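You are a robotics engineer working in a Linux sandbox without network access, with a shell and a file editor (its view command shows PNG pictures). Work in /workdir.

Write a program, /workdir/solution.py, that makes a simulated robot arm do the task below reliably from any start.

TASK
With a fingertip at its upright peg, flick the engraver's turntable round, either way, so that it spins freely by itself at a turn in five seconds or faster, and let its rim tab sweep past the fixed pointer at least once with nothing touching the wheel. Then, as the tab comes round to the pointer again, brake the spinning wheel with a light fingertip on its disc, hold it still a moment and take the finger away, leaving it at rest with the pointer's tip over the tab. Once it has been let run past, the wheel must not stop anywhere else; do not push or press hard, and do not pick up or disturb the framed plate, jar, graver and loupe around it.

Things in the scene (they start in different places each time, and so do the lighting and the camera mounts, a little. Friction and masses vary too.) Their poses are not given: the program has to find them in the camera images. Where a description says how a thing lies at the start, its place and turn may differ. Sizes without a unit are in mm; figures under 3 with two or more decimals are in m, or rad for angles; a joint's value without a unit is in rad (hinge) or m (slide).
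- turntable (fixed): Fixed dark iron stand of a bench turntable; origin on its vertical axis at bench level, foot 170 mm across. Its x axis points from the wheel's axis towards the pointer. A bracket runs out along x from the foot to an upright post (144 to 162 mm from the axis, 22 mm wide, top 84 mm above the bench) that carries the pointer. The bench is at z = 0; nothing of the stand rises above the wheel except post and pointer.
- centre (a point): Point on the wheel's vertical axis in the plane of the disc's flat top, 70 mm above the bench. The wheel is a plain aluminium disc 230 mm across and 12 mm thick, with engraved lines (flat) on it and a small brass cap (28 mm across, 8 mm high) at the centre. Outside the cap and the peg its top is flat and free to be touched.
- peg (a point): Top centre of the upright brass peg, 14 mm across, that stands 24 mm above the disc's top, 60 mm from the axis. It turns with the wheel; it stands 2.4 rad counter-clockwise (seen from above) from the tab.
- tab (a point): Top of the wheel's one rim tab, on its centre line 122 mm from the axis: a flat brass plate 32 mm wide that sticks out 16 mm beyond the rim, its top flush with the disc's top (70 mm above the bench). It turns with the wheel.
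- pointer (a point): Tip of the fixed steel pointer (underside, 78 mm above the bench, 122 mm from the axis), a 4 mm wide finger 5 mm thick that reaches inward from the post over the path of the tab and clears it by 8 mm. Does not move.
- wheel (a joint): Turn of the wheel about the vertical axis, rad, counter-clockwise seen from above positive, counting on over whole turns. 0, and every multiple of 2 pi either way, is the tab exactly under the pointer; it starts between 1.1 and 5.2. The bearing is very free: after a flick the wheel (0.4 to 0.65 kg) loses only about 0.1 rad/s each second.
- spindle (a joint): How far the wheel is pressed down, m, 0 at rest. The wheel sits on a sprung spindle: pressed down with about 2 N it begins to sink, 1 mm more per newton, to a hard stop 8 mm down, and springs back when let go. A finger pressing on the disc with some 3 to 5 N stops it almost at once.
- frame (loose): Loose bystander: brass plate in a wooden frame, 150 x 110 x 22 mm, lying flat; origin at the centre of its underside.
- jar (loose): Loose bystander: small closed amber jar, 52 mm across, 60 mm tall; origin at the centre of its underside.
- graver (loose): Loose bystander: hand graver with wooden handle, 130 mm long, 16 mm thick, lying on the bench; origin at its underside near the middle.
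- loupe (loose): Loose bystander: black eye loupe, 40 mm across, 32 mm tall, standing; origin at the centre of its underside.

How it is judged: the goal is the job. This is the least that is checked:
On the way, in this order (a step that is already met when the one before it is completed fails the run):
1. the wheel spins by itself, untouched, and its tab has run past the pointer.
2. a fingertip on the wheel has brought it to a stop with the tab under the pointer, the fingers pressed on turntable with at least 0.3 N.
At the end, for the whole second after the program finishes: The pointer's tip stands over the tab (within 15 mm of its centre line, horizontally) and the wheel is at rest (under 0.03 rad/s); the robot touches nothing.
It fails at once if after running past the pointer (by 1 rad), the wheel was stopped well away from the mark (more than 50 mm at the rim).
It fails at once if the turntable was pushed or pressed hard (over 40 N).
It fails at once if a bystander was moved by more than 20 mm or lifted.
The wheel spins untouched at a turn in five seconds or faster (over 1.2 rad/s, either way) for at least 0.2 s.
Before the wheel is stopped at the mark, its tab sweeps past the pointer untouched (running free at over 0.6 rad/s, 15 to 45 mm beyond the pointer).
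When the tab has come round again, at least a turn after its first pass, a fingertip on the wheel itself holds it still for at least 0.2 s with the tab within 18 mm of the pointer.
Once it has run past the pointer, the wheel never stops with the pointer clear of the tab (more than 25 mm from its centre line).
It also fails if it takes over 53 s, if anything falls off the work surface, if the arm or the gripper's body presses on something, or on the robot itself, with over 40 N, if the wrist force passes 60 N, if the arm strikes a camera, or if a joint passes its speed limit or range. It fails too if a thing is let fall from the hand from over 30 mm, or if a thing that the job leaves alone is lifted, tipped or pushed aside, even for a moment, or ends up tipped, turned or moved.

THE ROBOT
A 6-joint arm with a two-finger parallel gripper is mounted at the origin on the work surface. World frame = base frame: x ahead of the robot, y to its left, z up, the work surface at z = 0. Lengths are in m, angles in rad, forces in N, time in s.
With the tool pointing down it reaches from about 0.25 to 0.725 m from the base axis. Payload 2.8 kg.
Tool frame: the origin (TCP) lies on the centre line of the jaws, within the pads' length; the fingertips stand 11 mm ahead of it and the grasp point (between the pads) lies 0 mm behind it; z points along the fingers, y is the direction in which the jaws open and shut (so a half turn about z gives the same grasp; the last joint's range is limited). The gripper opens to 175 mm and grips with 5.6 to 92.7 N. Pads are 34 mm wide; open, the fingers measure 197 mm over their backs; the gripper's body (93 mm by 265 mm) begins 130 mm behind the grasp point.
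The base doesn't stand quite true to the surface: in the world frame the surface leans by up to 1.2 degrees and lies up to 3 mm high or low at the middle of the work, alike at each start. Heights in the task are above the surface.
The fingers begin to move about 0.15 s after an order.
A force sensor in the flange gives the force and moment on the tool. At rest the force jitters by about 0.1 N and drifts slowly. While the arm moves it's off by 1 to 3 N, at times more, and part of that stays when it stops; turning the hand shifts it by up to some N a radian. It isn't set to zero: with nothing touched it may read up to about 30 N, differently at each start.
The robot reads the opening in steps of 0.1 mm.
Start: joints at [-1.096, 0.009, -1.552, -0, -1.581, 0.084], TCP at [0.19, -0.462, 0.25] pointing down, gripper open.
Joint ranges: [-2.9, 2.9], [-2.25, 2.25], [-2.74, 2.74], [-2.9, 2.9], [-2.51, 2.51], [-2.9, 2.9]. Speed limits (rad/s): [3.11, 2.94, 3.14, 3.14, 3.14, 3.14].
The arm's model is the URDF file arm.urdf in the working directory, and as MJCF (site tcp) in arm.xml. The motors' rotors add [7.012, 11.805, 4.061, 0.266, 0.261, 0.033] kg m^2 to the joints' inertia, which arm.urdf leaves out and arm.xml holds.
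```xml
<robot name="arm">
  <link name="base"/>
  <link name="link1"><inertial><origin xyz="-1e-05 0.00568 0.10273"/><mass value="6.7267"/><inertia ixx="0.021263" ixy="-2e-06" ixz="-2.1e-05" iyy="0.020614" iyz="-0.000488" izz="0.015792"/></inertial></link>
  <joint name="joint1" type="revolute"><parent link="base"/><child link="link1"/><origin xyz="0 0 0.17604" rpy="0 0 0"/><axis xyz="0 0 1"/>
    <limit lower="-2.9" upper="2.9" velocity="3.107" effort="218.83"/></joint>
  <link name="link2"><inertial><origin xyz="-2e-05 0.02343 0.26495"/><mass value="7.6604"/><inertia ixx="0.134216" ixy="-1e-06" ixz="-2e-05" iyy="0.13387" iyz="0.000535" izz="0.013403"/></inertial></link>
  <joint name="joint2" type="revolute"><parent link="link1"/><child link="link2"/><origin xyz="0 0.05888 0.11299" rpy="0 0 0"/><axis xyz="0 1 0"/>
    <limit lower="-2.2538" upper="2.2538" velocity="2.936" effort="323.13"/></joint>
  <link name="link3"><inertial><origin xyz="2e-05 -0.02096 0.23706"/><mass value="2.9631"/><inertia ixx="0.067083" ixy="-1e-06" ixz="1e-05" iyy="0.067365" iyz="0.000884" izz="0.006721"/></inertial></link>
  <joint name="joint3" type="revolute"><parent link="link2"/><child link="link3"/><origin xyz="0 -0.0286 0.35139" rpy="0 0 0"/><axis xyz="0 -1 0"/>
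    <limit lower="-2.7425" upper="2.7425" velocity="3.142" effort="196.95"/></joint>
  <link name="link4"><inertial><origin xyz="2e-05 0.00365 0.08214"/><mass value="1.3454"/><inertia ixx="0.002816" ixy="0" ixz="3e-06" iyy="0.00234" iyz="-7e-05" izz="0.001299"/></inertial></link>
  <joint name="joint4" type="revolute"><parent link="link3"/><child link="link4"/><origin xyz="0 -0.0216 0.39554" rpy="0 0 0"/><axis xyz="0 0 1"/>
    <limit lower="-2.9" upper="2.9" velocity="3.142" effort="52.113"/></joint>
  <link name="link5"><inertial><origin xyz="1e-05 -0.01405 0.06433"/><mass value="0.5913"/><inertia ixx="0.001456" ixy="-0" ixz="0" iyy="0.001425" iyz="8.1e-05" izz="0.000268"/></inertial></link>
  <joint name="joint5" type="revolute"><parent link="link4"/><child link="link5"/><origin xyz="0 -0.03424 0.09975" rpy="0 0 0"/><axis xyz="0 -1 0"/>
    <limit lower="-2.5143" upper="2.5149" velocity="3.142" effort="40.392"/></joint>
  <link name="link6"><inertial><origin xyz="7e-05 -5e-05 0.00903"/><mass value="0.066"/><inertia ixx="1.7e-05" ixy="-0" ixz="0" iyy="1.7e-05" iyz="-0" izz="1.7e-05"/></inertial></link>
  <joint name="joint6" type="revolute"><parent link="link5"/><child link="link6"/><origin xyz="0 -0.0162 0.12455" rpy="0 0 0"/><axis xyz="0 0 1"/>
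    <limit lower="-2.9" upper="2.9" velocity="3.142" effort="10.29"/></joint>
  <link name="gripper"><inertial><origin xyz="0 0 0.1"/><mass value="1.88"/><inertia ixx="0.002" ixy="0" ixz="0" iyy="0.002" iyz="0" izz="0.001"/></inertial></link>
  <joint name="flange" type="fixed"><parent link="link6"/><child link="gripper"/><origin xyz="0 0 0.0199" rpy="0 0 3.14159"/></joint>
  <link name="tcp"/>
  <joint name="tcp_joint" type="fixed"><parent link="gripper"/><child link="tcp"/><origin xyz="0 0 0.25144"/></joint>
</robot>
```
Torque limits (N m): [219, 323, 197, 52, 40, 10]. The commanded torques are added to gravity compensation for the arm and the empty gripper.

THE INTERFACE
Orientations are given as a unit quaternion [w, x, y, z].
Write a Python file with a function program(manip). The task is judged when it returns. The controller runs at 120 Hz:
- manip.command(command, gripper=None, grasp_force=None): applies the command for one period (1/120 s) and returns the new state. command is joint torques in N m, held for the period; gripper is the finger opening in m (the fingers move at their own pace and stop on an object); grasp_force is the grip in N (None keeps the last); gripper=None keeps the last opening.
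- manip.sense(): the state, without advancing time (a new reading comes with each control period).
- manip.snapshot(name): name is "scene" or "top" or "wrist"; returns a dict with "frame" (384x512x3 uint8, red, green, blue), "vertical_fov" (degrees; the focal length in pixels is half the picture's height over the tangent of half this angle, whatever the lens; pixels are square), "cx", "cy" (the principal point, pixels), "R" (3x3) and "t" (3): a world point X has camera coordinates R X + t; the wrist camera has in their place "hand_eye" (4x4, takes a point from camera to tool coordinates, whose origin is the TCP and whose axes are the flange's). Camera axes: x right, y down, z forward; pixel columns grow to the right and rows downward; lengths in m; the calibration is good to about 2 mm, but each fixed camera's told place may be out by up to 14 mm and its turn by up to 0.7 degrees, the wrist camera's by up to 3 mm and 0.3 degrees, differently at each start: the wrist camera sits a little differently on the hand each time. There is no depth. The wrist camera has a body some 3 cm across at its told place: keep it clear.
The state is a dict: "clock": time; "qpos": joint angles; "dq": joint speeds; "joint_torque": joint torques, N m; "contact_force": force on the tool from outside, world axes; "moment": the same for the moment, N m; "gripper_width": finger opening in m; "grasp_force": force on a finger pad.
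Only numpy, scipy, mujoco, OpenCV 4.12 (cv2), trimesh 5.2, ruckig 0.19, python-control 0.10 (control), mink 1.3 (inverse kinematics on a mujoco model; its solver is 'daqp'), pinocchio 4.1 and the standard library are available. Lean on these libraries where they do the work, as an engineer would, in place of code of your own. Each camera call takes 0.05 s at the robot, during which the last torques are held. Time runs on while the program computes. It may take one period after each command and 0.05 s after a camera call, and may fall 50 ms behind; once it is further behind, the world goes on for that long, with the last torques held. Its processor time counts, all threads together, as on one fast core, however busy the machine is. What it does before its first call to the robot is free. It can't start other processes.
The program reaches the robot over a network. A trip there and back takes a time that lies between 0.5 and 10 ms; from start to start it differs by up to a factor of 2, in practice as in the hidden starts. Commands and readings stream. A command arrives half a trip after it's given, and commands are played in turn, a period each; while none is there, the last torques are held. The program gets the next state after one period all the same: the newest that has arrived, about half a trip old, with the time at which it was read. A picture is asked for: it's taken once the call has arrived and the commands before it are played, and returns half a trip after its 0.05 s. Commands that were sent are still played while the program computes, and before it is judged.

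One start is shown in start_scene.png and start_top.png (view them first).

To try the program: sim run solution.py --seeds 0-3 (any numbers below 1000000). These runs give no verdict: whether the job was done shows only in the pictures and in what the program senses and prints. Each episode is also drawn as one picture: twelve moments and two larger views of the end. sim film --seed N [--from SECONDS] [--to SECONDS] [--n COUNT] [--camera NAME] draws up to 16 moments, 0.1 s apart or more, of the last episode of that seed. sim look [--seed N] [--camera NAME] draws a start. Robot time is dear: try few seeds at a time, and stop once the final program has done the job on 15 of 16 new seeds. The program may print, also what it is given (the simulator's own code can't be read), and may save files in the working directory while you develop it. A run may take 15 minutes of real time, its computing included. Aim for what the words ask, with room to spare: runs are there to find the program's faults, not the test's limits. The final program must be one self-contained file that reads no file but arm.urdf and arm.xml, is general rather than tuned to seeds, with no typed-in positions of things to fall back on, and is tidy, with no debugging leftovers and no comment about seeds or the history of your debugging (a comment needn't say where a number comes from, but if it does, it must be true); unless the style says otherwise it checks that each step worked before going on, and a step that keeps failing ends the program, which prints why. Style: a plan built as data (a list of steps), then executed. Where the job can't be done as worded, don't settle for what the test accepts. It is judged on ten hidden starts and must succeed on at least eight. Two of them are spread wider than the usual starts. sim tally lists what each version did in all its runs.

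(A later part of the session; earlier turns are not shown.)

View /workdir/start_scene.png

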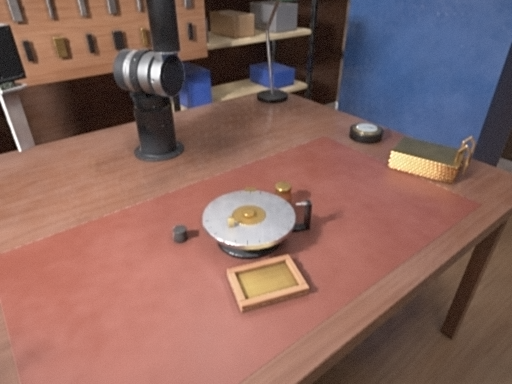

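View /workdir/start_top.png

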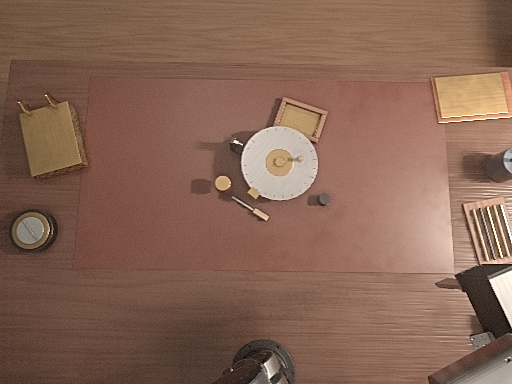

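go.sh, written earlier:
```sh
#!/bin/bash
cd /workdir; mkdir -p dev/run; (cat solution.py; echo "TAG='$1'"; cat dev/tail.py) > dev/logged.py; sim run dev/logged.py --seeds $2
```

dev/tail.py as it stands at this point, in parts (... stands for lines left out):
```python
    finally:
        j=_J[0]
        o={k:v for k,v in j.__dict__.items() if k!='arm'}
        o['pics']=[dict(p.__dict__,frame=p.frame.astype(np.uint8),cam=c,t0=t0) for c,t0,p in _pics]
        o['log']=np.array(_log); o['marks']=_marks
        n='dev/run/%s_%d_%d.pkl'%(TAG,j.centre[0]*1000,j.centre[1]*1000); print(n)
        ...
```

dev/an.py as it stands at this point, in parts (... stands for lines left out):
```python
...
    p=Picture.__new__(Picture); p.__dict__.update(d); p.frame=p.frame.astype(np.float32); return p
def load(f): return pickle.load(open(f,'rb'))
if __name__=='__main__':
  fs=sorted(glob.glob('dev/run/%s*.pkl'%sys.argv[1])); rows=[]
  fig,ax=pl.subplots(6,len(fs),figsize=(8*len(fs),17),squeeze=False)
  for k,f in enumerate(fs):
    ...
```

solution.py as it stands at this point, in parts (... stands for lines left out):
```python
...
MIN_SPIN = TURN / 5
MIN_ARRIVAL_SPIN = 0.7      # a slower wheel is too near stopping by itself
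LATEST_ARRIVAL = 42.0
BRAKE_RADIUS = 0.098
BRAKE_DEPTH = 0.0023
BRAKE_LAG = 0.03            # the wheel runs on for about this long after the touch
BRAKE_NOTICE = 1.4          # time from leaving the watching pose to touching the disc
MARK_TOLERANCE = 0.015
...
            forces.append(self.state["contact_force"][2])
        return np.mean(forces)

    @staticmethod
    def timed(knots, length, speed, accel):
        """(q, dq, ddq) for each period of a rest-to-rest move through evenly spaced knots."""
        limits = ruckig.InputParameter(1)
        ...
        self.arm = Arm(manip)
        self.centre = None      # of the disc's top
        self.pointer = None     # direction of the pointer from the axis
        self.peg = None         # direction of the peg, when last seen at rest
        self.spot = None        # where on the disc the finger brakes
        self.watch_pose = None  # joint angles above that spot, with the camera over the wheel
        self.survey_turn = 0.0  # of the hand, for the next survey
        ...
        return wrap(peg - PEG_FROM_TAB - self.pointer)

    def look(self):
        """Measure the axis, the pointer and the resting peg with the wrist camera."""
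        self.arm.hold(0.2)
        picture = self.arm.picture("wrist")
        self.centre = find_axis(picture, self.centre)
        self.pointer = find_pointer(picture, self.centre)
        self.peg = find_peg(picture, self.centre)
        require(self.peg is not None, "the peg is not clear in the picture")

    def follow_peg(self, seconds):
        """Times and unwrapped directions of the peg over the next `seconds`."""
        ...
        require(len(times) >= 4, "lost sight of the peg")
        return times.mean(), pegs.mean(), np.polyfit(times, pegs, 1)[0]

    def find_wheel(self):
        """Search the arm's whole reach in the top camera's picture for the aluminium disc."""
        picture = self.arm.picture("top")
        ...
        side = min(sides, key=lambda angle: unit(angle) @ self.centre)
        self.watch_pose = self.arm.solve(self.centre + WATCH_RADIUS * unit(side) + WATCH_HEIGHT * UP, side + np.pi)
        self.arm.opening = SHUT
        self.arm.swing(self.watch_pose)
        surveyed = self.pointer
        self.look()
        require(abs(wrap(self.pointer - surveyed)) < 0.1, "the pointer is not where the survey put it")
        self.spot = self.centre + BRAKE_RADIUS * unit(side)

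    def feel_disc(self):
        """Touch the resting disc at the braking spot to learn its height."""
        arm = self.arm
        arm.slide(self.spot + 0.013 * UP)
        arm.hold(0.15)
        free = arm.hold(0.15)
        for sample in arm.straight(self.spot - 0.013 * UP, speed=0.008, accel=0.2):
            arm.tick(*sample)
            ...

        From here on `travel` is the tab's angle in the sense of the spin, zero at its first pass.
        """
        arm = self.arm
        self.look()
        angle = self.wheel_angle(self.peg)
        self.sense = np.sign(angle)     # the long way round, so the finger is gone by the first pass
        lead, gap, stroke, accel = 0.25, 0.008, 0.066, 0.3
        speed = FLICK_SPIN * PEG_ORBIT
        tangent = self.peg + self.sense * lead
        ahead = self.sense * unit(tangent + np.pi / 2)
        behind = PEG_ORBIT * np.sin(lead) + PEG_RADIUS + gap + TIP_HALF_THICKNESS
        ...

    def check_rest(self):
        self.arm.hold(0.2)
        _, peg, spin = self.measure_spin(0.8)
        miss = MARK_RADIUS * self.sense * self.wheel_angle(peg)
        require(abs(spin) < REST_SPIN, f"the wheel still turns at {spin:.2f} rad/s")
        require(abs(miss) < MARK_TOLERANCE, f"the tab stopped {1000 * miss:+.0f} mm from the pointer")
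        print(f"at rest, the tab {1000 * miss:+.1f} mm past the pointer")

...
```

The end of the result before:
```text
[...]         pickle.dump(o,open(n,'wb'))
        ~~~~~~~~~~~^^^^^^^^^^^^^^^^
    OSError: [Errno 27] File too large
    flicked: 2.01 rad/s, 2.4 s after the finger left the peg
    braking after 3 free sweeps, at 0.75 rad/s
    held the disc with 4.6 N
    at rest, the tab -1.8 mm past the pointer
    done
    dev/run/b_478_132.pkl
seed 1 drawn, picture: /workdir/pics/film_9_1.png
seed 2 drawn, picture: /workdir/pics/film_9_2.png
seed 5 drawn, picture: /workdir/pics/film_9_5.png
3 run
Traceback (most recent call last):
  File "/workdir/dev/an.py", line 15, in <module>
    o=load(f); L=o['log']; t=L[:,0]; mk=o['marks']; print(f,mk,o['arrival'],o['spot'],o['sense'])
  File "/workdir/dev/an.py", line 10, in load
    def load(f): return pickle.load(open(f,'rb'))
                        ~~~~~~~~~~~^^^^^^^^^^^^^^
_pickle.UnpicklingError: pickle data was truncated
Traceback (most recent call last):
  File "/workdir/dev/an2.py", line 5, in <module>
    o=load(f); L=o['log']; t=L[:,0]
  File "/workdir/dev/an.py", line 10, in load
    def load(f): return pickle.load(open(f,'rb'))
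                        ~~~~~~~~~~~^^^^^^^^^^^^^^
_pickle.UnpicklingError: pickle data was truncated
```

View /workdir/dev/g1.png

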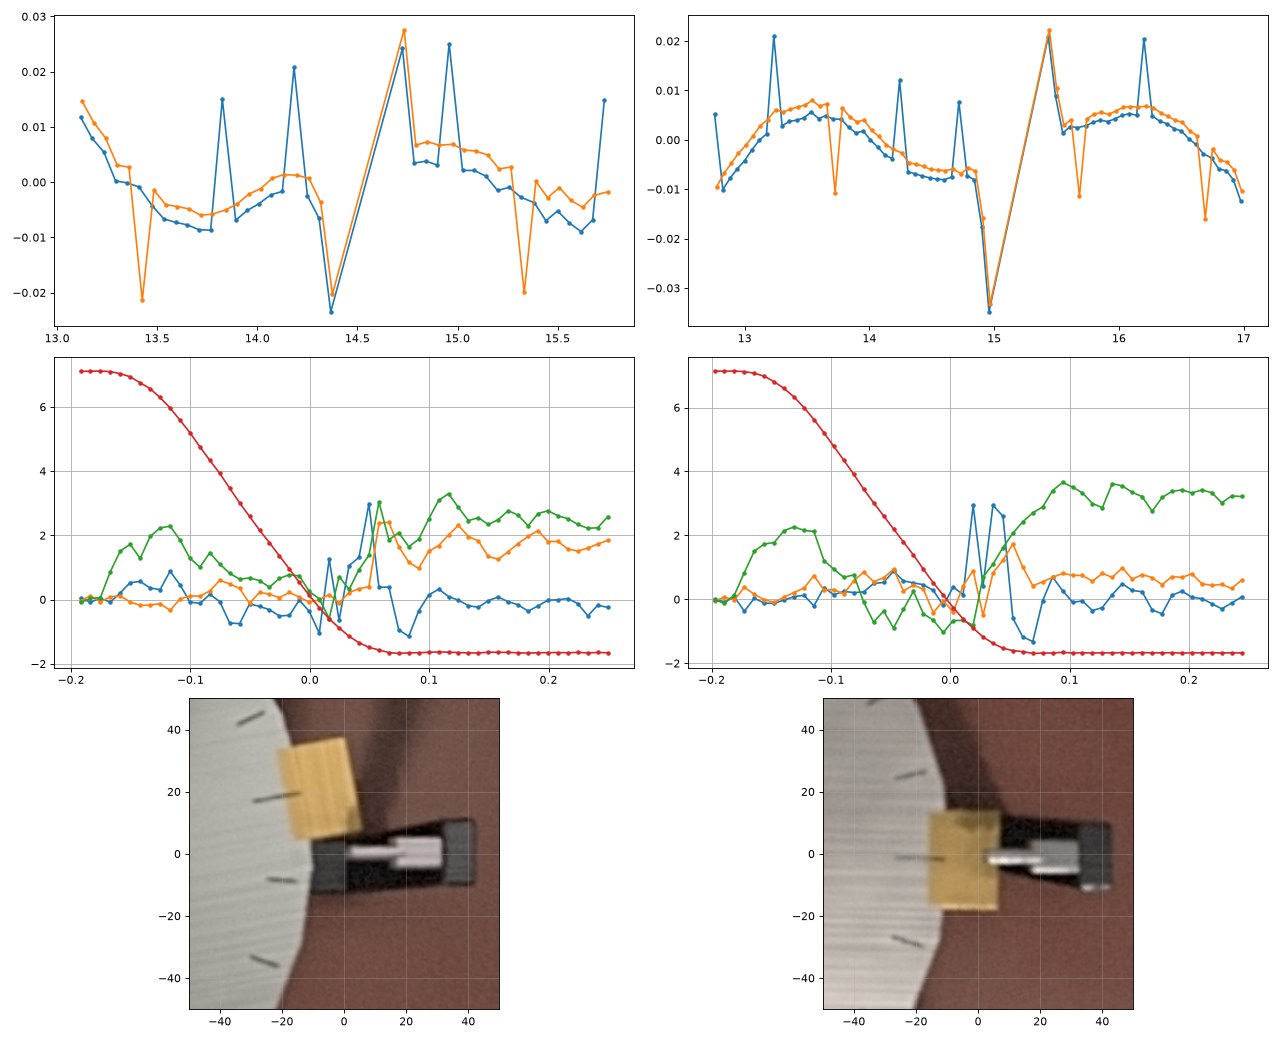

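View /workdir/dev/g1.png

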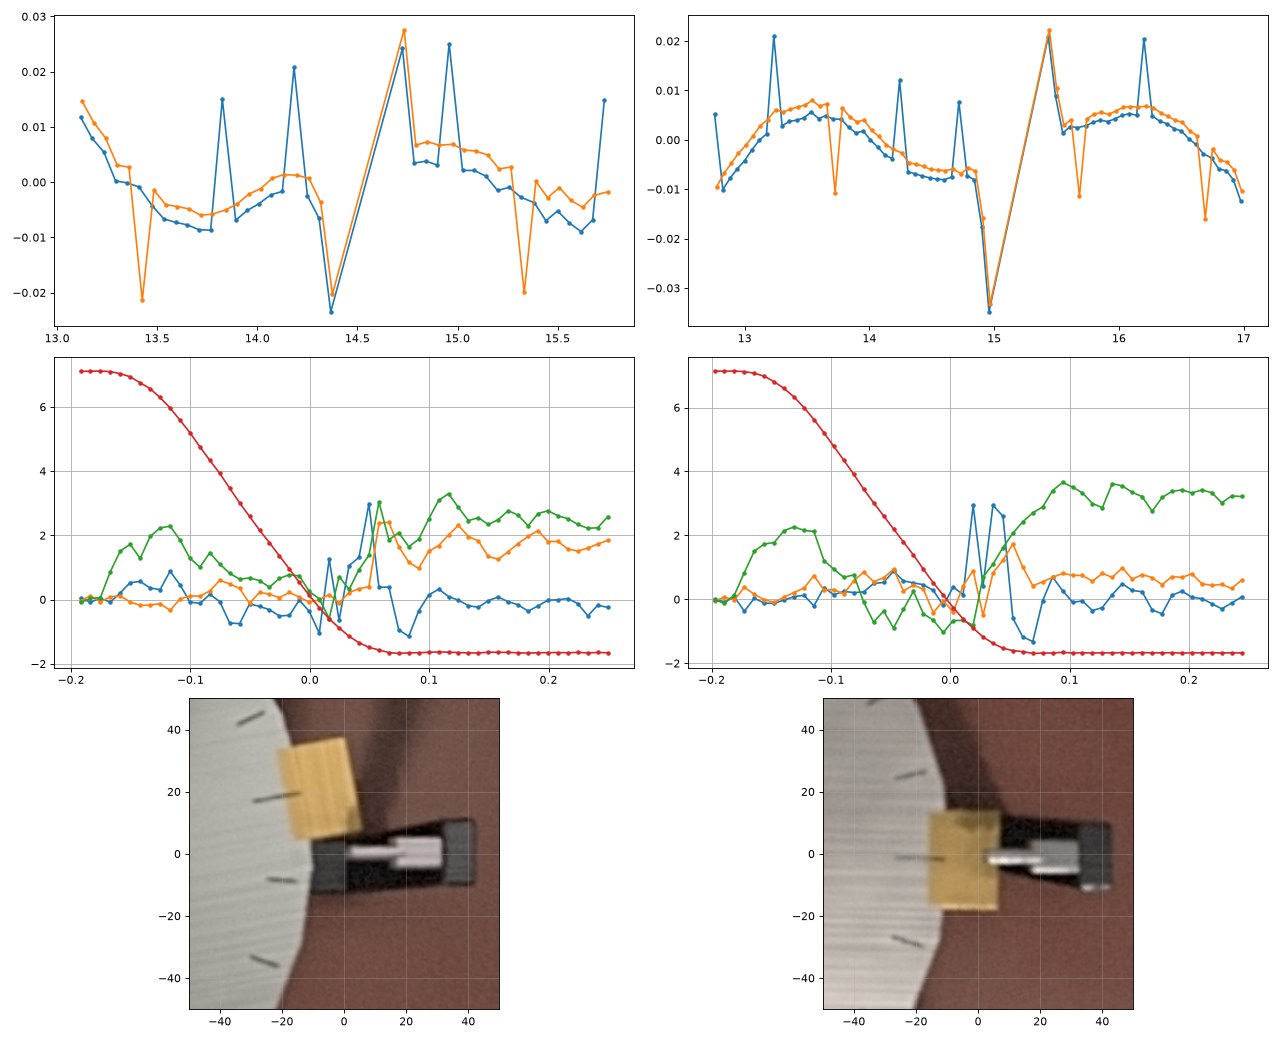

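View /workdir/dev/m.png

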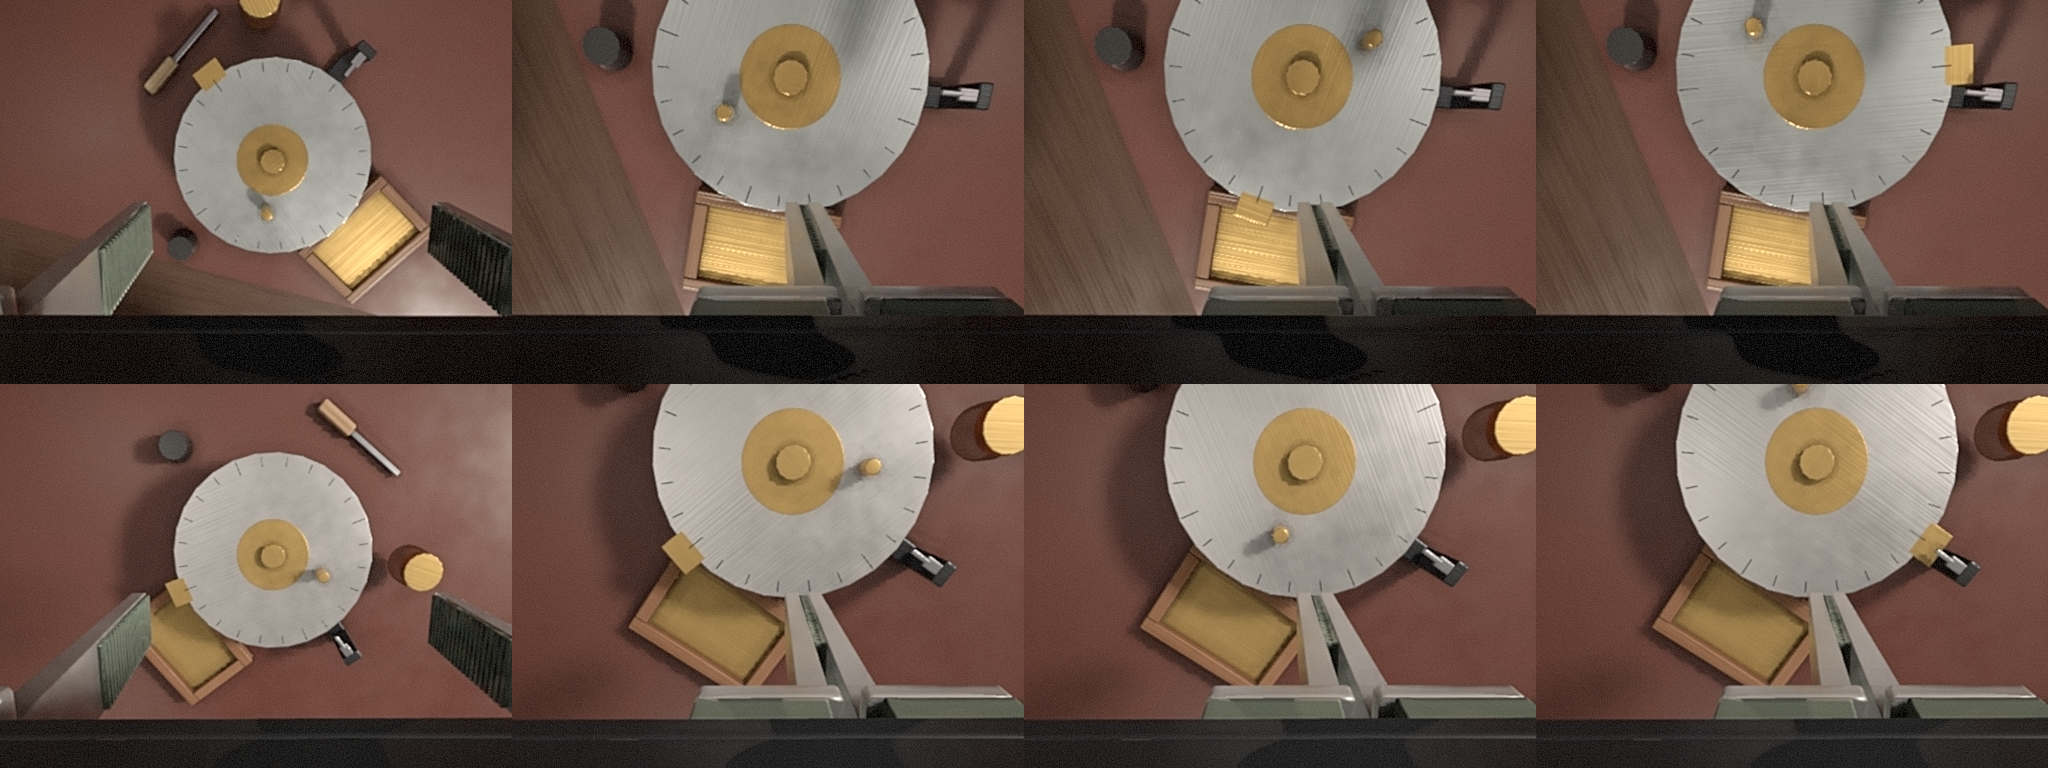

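```bash
cd /workdir; python - <<'E'
s=open('solution.py').read()
def rep(a,b):
    global s
    assert s.count(a)==1,a
    s=s.replace(a,b)
rep("BRAKE_RADIUS = 0.098","BRAKE_RADIUS = 0.100")
rep("BRAKE_LAG = 0.03 ","BRAKE_LAG = 0.015")
rep('''        arm = self.arm
        self.look()
        angle''','''        arm = self.arm
        self.look()
        self.resting_peg(0.4)
        angle''')
rep('''    def find_wheel(self):''','''    def resting_peg(self, seconds):
        """Direction of the peg, which must stand still for the next `seconds`."""
        _, peg, spin = self.measure_spin(seconds)
        require(abs(spin) < REST_SPIN, f"the wheel is turning at {spin:.2f} rad/s")
        return peg

    def find_wheel(self):''')
rep('''        _, peg, spin = self.measure_spin(0.8)
        miss = MARK_RADIUS * self.sense * self.wheel_angle(peg)
        require(abs(spin) < REST_SPIN, f"the wheel still turns at {spin:.2f} rad/s")
''','''        miss = MARK_RADIUS * self.sense * self.wheel_angle(self.resting_peg(0.8))
''')
rep('''        self.resting_peg(0.4)
        angle = self.wheel_angle(self.peg)''','''        peg = self.resting_peg(0.4)
        angle = self.wheel_angle(peg)''')
rep("tangent = self.peg +","tangent = peg +")
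rep('''        self.peg = find_peg(picture, self.centre)
        require(self.peg is not None, "the peg is not clear in the picture")
''','')
rep("Measure the axis, the pointer and the resting peg with","Measure the axis and the pointer with")
rep("        self.peg = None         # direction of the peg, when last seen at rest\n","")
rep('''        self.arm.swing(self.watch_pose)
        surveyed''','''        self.arm.swing(self.watch_pose)
        self.arm.await_fingers()
        surveyed''')
rep('''    @staticmethod
    def timed''','''    def await_fingers(self):
        deadline = self.clock + 2.0
        while abs(self.state["gripper_width"] - self.opening) > 0.003:
            require(self.clock < deadline, "the fingers did not move as ordered")
            self.hold(DT)

    @staticmethod
    def timed''')
open('solution.py','w').write(s)
s=open('dev/tail.py').read()
rep("for c,t0,p in _pics]","for i,(c,t0,p) in enumerate(_pics) if i<5 or i%8==0 or i==len(_pics)-1]")
open('dev/tail.py','w').write(s)
E
rm dev/run/b_478* dev/run/b_621*; sed -i 's/(0,1,20,-1)/(0,1,8,-1)/' dev/an.py
cat > dev/an3.py <<'E'
from an import *
import solution as S
fs=sorted(glob.glob('dev/run/%s*.pkl'%sys.argv[1])); tiles=[]; tiles2=[]
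pa=S.peak_angle; last=[]
def spy(a,s,l):
    off=abs(wrap(a-a[s.argmax()])); last.append((round(float(s.max()),2),round(float(s[off>0.3].max()),2))); return pa(a,s,l)
S.peak_angle=spy
for f in fs:
    o=load(f); W=[p for p in o['pics'] if p['cam']=='wrist']; last.clear()
    ptr=[]
    for w in W[:3]:
        try: c=find_axis(P(w),o['centre']); ptr.append(find_pointer(P(w),c))
        except StepFailed as e: print(e)
    print(f,'ptr',list(last),np.round(ptr,3),end=' '); last.clear()
    n=sum(find_peg(P(w),o['centre']) is None for w in W[1:]); A=np.array(last)
    print('peg min',A[:,0].min(),'rival',A[:,1].max(),'lost',n,end=' ')
    if o['track']:
        T=np.array(o['track']); p=Polynomial.fit(T[:,0],T[:,1],3); print('dec',p.deriv(2)(T[[0,-1],0]).round(3),'res %.3f'%abs(T[:,1]-p(T[:,0])).max(),'z %.4f'%o['spot'][2])
    g=np.arange(-0.04,0.04,0.0003); X,Y=np.meshgrid(g,g,indexing='ij')
    im=P(W[-1]).colours(o['centre']+0.004*UP+(0.128+Y[...,None])*unit(o['pointer'])-X[...,None]*unit(o['pointer']+np.pi/2)*(o['sense'] or 1))
    tiles.append(np.moveaxis(im,0,-1).astype(np.uint8)); tiles2.append(np.hstack([W[0]['frame'][:320,80:460],W[-1]['frame'][:320,80:500]]))
def grid(t,n):
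    t=t+[0*t[0]]*(-len(t)%n); return np.vstack([np.hstack(t[i:i+n]) for i in range(0,len(t),n)])[...,::-1]
cv2.imwrite('dev/e.png',grid(tiles,4)); cv2.imwrite('dev/m.png',grid(tiles2,2))
E
dev/go.sh c 3,4,6,7; python dev/an.py c >/dev/null; python dev/an3.py '[bc]'
```

```text
seed 3: ran (35.63 s)
  peaks (forces smoothed over 0.04 s; joint_speed as a share of its limit): {'wrist_N': 5.36, 'joint_speed': 0.52}
  printed:
    flicked: 2.07 rad/s, 2.0 s after the finger left the peg
    braking after 4 free sweeps, at 0.76 rad/s
    held the disc with 4.0 N
    at rest, the tab -3.1 mm past the pointer
    done
    dev/run/c_546_-1.pkl
seed 4: ran (30.27 s)
  peaks (forces smoothed over 0.04 s; joint_speed as a share of its limit): {'wrist_N': 5.13, 'joint_speed': 0.52}
  printed:
    flicked: 1.90 rad/s, 2.1 s after the finger left the peg
    braking after 3 free sweeps, at 1.00 rad/s
    held the disc with 3.8 N
    at rest, the tab -6.0 mm past the pointer
    done
    dev/run/c_510_3.pkl
seed 6: ran (27.34 s)
  peaks (forces smoothed over 0.04 s; joint_speed as a share of its limit): {'wrist_N': 5.36, 'joint_speed': 0.52}
  printed:
    flicked: 1.86 rad/s, 2.3 s after the finger left the peg
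    braking after 2 free sweeps, at 0.93 rad/s
    held the disc with 3.9 N
    at rest, the tab -2.2 mm past the pointer
    done
    dev/run/c_573_20.pkl
seed 7: ran (26.8 s)
  peaks (forces smoothed over 0.04 s; joint_speed as a share of its limit): {'wrist_N': 4.8, 'joint_speed': 0.52}
  printed:
    flicked: 1.81 rad/s, 1.9 s after the finger left the peg
    braking after 2 free sweeps, at 0.82 rad/s
    held the disc with 4.3 N
    at rest, the tab +1.1 mm past the pointer
    done
    dev/run/c_571_218.pkl
seed 3 drawn, picture: /workdir/pics/film_13_3.png
seed 4 drawn, picture: /workdir/pics/film_13_4.png
seed 6 drawn, picture: /workdir/pics/film_13_6.png
seed 7 drawn, picture: /workdir/pics/film_13_7.png
4 run
dev/run/b_574_81.pkl ptr [(0.38, -0.17), (0.42, -0.18), (0.41, -0.18)] [2.924 2.925 2.925] peg min 0.09 rival 0.0 lost 0 dec [-0.056 -0.139] res 0.019 z 0.0690
dev/run/c_510_3.pkl ptr [(0.41, -0.36), (0.43, -0.1), (0.43, -0.1)] [4.184 4.182 4.18 ] peg min 0.14 rival 0.0 lost 0 dec [-0.073 -0.072] res 0.021 z 0.0673
dev/run/c_546_-1.pkl ptr [(0.46, -0.22), (0.5, -0.09), (0.49, -0.1)] [0.747 0.749 0.75 ] peg min 0.15 rival 0.0 lost 0 dec [-0.072 -0.073] res 0.022 z 0.0672
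dev/run/c_571_218.pkl ptr [(0.49, -0.24), (0.55, -0.14), (0.55, -0.15)] [5.359 5.356 5.358] peg min 0.16 rival 0.0 lost 0 dec [-0.114 -0.098] res 0.021 z 0.0676
dev/run/c_573_20.pkl ptr [(0.73, -0.27), (0.88, -0.15), (0.87, -0.16)] [6.152 6.15  6.151] peg min 0.15 rival 0.0 lost 0 dec [-0.117 -0.097] res 0.016 z 0.0704
```

View /workdir/dev/e.png

View /workdir/dev/m.png

View /workdir/dev/g.png

View /workdir/pics/film_13_4.png

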